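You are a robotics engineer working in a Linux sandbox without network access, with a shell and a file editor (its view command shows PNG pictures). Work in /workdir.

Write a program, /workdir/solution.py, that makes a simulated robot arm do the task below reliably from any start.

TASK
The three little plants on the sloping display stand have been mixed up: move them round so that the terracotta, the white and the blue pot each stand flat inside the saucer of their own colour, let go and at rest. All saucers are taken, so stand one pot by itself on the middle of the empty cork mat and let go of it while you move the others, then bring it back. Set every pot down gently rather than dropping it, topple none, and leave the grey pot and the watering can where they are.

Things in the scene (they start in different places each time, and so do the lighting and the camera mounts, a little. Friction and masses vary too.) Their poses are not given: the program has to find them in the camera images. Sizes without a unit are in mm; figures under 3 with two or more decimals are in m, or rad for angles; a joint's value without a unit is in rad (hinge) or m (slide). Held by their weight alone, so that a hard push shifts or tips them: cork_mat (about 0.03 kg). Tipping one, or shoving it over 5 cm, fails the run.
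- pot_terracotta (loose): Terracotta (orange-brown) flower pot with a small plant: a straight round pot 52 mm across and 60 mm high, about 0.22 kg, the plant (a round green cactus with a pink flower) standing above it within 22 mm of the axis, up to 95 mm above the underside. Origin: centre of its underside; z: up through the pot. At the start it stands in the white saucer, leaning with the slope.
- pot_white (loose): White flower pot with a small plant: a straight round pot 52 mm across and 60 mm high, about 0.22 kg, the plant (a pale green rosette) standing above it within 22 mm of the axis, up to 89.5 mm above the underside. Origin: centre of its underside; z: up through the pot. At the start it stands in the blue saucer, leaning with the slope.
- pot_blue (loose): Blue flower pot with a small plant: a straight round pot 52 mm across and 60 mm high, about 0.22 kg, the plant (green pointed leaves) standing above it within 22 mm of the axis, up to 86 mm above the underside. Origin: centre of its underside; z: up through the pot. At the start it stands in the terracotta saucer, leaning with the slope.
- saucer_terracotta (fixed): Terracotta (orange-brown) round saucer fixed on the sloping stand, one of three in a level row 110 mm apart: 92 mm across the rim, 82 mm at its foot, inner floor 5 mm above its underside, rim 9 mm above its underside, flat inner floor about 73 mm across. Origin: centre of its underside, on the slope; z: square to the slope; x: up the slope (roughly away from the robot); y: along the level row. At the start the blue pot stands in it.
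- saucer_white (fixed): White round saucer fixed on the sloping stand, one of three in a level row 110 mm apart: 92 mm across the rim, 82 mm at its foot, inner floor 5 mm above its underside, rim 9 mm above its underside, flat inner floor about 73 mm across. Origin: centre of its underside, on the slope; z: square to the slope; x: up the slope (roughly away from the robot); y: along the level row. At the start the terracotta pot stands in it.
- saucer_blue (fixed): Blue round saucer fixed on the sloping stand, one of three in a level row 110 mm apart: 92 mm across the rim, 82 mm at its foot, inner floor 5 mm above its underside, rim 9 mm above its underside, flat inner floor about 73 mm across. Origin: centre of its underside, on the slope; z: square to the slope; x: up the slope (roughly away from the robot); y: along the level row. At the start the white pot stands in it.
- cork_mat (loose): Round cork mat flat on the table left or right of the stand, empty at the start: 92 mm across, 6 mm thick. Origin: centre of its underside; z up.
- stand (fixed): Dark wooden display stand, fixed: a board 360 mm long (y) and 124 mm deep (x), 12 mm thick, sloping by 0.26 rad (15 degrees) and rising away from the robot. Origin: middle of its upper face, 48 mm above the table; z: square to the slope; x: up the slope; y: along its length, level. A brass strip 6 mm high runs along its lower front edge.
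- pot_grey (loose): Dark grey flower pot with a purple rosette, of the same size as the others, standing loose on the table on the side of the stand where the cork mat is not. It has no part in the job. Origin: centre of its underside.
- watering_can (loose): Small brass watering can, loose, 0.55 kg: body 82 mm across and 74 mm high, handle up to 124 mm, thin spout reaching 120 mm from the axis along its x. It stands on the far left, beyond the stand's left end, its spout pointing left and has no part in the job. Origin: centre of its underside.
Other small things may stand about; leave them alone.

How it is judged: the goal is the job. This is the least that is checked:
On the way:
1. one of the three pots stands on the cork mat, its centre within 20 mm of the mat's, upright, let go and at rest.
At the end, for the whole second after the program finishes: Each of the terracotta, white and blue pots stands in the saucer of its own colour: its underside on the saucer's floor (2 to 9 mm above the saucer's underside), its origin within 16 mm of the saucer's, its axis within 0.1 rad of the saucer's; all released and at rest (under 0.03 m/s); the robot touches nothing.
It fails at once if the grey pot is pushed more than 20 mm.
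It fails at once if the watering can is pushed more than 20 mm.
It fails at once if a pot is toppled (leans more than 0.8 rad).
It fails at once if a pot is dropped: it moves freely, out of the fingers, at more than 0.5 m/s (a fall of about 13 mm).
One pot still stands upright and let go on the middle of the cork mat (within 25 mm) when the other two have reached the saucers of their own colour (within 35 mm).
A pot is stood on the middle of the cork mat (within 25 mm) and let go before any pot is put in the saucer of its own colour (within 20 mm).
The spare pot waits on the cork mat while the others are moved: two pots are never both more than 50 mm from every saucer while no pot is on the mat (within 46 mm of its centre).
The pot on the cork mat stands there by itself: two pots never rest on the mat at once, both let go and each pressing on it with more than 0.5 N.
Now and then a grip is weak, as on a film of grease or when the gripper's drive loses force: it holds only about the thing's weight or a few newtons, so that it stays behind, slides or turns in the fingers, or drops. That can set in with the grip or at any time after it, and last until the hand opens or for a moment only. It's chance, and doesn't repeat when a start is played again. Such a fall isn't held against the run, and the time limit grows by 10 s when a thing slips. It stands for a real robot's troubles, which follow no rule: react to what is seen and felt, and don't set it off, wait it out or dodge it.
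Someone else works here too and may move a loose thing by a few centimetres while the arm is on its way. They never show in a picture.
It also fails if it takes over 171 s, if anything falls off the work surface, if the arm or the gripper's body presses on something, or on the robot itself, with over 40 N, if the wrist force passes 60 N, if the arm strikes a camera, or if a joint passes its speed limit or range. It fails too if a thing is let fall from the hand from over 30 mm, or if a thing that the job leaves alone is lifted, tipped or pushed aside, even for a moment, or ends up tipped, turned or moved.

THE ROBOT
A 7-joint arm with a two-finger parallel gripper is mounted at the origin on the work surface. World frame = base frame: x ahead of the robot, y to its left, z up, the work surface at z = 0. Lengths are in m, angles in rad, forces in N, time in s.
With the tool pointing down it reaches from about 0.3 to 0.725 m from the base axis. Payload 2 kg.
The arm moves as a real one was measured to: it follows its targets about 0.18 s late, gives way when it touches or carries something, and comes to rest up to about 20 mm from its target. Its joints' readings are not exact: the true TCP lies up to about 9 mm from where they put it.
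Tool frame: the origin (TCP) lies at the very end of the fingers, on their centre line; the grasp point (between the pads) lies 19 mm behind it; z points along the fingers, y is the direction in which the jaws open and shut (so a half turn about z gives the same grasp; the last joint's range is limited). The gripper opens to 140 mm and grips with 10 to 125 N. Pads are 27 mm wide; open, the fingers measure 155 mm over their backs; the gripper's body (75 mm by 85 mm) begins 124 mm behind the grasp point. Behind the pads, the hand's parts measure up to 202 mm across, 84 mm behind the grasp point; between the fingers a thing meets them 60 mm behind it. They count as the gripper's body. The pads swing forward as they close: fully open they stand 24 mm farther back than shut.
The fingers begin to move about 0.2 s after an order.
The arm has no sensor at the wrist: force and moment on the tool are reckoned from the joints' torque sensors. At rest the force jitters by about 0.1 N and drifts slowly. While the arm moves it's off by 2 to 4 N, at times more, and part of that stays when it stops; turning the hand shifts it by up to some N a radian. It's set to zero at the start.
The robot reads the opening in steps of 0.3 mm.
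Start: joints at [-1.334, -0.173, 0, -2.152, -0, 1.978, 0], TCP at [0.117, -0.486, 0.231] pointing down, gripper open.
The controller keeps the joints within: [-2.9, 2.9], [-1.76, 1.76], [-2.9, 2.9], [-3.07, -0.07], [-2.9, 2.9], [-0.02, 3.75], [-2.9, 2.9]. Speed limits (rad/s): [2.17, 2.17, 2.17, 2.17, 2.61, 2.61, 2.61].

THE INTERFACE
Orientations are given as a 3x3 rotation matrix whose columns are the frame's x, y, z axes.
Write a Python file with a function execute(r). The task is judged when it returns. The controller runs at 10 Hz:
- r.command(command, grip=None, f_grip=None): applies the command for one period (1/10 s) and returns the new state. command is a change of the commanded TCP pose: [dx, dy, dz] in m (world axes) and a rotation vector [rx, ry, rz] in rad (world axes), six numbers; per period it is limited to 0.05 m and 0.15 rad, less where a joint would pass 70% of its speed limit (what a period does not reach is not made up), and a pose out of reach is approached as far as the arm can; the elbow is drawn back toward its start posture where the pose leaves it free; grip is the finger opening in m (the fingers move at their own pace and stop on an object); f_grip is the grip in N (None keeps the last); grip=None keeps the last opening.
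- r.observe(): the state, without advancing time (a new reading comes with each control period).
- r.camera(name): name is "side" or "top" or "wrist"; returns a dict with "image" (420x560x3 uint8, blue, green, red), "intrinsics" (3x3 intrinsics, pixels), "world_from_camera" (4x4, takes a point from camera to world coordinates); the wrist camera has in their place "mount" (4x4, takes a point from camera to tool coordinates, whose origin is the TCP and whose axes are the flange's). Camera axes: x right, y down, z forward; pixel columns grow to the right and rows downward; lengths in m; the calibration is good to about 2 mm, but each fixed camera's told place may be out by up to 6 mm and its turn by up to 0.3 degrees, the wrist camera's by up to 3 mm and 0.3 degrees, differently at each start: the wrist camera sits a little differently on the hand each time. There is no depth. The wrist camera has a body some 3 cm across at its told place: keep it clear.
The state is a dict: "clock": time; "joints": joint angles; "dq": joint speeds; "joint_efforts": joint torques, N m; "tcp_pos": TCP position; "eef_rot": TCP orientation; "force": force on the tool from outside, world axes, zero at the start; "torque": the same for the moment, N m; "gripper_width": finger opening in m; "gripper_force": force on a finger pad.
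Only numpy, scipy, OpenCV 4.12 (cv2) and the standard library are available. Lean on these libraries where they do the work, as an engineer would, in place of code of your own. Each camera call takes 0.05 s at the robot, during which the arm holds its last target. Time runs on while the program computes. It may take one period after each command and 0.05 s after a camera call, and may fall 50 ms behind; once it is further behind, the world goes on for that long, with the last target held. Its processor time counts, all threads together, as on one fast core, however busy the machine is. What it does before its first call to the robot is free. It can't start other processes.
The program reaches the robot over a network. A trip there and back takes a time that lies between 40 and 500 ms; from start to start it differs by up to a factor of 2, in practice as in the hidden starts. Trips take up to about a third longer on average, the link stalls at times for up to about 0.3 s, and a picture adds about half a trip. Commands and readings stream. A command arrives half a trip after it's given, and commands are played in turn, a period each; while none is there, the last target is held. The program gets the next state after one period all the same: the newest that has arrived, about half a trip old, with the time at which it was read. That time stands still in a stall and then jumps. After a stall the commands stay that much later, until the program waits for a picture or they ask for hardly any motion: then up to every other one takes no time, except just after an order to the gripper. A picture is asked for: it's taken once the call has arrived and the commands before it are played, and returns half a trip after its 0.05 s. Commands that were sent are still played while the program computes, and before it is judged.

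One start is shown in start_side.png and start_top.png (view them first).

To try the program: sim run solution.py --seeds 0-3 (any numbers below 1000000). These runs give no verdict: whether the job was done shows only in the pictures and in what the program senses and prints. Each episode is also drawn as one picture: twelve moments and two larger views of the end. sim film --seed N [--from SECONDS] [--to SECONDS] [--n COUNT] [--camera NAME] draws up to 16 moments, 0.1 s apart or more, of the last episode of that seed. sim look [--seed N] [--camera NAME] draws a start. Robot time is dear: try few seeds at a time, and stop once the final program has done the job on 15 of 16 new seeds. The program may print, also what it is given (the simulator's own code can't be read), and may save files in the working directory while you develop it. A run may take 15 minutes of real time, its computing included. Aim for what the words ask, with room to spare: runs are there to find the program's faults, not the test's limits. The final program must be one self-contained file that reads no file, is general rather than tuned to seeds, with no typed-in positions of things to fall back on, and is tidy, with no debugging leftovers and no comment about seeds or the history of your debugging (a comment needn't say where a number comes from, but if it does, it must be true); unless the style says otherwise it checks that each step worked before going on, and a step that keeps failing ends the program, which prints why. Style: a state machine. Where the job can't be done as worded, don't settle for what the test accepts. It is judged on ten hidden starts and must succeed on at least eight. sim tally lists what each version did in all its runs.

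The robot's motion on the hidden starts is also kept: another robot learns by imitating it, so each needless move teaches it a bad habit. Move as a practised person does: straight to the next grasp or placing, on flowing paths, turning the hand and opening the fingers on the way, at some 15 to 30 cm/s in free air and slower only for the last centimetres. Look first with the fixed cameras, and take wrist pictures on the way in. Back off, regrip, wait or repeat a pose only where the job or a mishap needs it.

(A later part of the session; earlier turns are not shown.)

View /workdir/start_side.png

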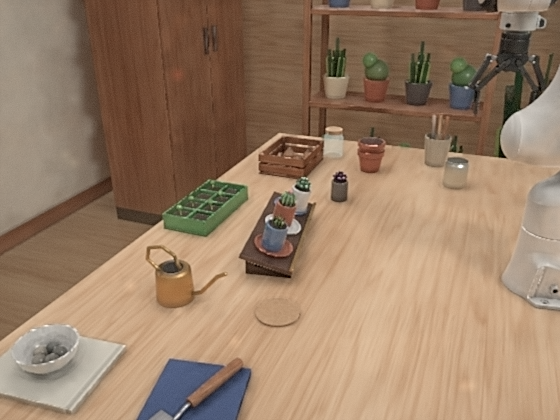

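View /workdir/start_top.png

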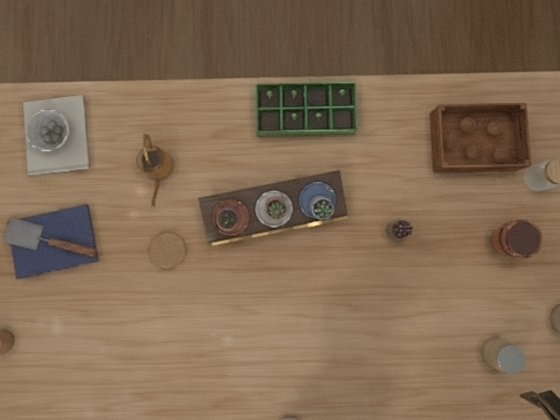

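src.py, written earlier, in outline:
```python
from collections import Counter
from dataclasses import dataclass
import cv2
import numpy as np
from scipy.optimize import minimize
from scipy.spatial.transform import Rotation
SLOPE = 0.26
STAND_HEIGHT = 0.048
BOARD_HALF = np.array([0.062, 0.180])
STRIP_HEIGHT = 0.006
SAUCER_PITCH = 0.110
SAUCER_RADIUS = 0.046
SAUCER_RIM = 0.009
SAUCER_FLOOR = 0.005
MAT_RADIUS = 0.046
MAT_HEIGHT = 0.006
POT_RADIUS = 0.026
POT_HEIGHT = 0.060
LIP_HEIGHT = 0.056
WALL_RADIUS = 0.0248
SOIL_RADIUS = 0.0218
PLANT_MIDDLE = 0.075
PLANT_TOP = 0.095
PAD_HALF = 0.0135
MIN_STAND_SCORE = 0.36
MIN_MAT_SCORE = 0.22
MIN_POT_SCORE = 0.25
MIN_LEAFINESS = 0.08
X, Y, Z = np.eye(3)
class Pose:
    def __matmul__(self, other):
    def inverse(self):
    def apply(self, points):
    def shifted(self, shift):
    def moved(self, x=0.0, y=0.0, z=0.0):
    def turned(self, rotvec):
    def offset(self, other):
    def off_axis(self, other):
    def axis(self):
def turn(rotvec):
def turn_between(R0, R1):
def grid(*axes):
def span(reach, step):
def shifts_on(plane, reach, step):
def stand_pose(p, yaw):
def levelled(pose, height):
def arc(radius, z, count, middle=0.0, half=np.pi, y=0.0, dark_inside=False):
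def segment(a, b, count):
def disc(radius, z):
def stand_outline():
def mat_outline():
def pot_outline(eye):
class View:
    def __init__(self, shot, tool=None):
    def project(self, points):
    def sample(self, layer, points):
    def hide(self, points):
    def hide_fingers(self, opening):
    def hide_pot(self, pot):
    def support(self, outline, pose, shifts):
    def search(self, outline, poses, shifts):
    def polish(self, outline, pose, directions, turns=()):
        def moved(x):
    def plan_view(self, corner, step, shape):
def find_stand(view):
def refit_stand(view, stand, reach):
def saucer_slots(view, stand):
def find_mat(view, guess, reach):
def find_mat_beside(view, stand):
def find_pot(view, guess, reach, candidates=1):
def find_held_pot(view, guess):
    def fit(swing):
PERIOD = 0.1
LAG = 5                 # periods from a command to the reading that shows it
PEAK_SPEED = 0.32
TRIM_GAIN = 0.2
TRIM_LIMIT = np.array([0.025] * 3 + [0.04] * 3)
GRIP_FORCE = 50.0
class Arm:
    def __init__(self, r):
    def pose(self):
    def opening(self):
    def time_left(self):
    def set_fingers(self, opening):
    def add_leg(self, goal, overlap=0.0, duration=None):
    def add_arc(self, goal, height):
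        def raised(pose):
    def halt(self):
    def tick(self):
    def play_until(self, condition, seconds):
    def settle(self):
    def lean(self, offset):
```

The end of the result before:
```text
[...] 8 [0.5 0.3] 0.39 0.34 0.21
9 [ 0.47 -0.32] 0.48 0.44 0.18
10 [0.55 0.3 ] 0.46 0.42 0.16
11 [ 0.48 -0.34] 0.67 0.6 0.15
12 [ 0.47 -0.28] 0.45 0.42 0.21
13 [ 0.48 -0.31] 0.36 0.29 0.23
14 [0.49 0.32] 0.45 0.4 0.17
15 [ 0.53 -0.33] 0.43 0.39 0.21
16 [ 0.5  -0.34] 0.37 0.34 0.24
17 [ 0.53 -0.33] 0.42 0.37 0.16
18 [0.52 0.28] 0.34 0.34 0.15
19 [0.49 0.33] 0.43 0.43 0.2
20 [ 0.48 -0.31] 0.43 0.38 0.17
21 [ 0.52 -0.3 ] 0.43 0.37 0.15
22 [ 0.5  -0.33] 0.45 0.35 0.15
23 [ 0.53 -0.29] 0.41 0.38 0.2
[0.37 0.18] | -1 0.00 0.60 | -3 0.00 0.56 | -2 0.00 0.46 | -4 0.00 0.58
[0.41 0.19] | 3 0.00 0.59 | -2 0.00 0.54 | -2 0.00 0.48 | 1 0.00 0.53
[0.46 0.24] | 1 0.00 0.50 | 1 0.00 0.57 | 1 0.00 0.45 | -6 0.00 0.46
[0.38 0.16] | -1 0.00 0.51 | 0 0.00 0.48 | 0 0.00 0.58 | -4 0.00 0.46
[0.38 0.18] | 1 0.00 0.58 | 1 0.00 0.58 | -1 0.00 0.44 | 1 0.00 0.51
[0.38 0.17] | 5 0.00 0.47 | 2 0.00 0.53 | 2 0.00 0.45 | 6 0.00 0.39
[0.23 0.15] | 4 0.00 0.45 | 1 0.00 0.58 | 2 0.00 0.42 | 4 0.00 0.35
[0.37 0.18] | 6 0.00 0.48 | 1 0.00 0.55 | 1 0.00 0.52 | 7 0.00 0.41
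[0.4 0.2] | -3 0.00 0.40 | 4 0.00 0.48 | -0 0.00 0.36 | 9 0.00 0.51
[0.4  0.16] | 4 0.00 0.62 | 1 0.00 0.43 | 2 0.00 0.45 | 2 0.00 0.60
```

```bash
cd /workdir; for e in 0.012 0.007; do sed "s/+ 0.02 \*\* 2/+ $e ** 2/" src.py > srcx.py; sed 's/from src /from srcx /' t12.py > t12x.py; echo eps $e; OMP_NUM_THREADS=1 python3 t12x.py | awk 'NR<=24{printf "%s/%s ", $(NF-1), $NF; if(NR==24)print ""; next}{print}'; done
```

```text
eps 0.012
0.45/0.22 0.44/0.21 0.42/0.2 0.62/0.17 0.5/0.21 0.45/0.2 0.39/0.19 0.42/0.25 0.36/0.22 0.45/0.22 0.44/0.18 0.61/0.18 0.43/0.21 0.31/0.26 0.43/0.19 0.41/0.23 0.36/0.26 0.39/0.18 0.36/0.22 0.46/0.21 0.4/0.19 0.39/0.19 0.37/0.17 0.4/0.2 
[0.38 0.19] | -1 0.00 0.61 | -3 0.00 0.57 | -2 0.00 0.47 | -4 0.00 0.59
[0.42 0.21] | 3 0.00 0.60 | -2 0.00 0.55 | -2 0.00 0.49 | 1 0.00 0.54
[0.45 0.25] | 1 0.00 0.50 | 1 0.00 0.58 | 0 0.00 0.46 | -6 0.00 0.47
[0.38 0.17] | -1 0.00 0.52 | 0 0.00 0.50 | 0 0.00 0.59 | -4 0.00 0.46
[0.41 0.2 ] | 1 0.00 0.58 | 1 0.00 0.60 | -1 0.00 0.45 | 1 0.00 0.51
[0.39 0.18] | 5 0.00 0.48 | 2 0.00 0.55 | 2 0.00 0.46 | 6 0.00 0.42
[0.24 0.16] | 4 0.00 0.45 | 1 0.00 0.59 | 2 0.00 0.44 | 4 0.00 0.37
[0.41 0.16] | 7 0.00 0.49 | 1 0.00 0.56 | 1 0.00 0.53 | 6 0.00 0.41
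[0.4  0.21] | -3 0.00 0.41 | 4 0.00 0.49 | 1 0.00 0.37 | 9 0.00 0.52
[0.41 0.17] | 4 0.00 0.63 | 1 0.00 0.44 | 2 0.00 0.45 | 2 0.00 0.61
eps 0.007
0.46/0.23 0.45/0.23 0.42/0.21 0.62/0.18 0.5/0.22 0.46/0.22 0.4/0.21 0.43/0.25 0.37/0.23 0.46/0.24 0.44/0.2 0.61/0.2 0.43/0.24 0.33/0.27 0.44/0.2 0.42/0.25 0.37/0.26 0.4/0.18 0.36/0.24 0.47/0.23 0.41/0.21 0.4/0.21 0.38/0.19 0.41/0.23 
[0.38 0.19] | -1 0.00 0.61 | -3 0.00 0.58 | -2 0.00 0.47 | -4 0.00 0.59
[0.42 0.23] | 3 0.00 0.60 | -2 0.00 0.55 | -1 0.00 0.50 | 1 0.00 0.54
[0.42 0.22] | 1 0.00 0.51 | 1 0.00 0.58 | 1 0.00 0.47 | -6 0.00 0.47
[0.39 0.19] | -1 0.00 0.52 | 0 0.00 0.51 | 0 0.00 0.59 | -4 0.00 0.46
[0.41 0.22] | 1 0.00 0.59 | 1 0.00 0.60 | -1 0.00 0.45 | 1 0.00 0.52
[0.39 0.19] | 6 0.00 0.49 | 2 0.00 0.56 | 2 0.00 0.46 | 6 0.00 0.43
[0.25 0.17] | 4 0.00 0.46 | 1 0.00 0.59 | 2 0.00 0.45 | 4 0.00 0.37
[0.42 0.19] | 7 0.00 0.49 | 1 0.00 0.56 | 1 0.00 0.53 | 7 0.00 0.42
[0.43 0.21] | -3 0.00 0.42 | 4 0.00 0.49 | 2 0.00 0.36 | 8 0.00 0.52
[0.41 0.18] | 4 0.00 0.64 | 1 0.00 0.44 | 2 0.00 0.46 | 2 0.00 0.61
```

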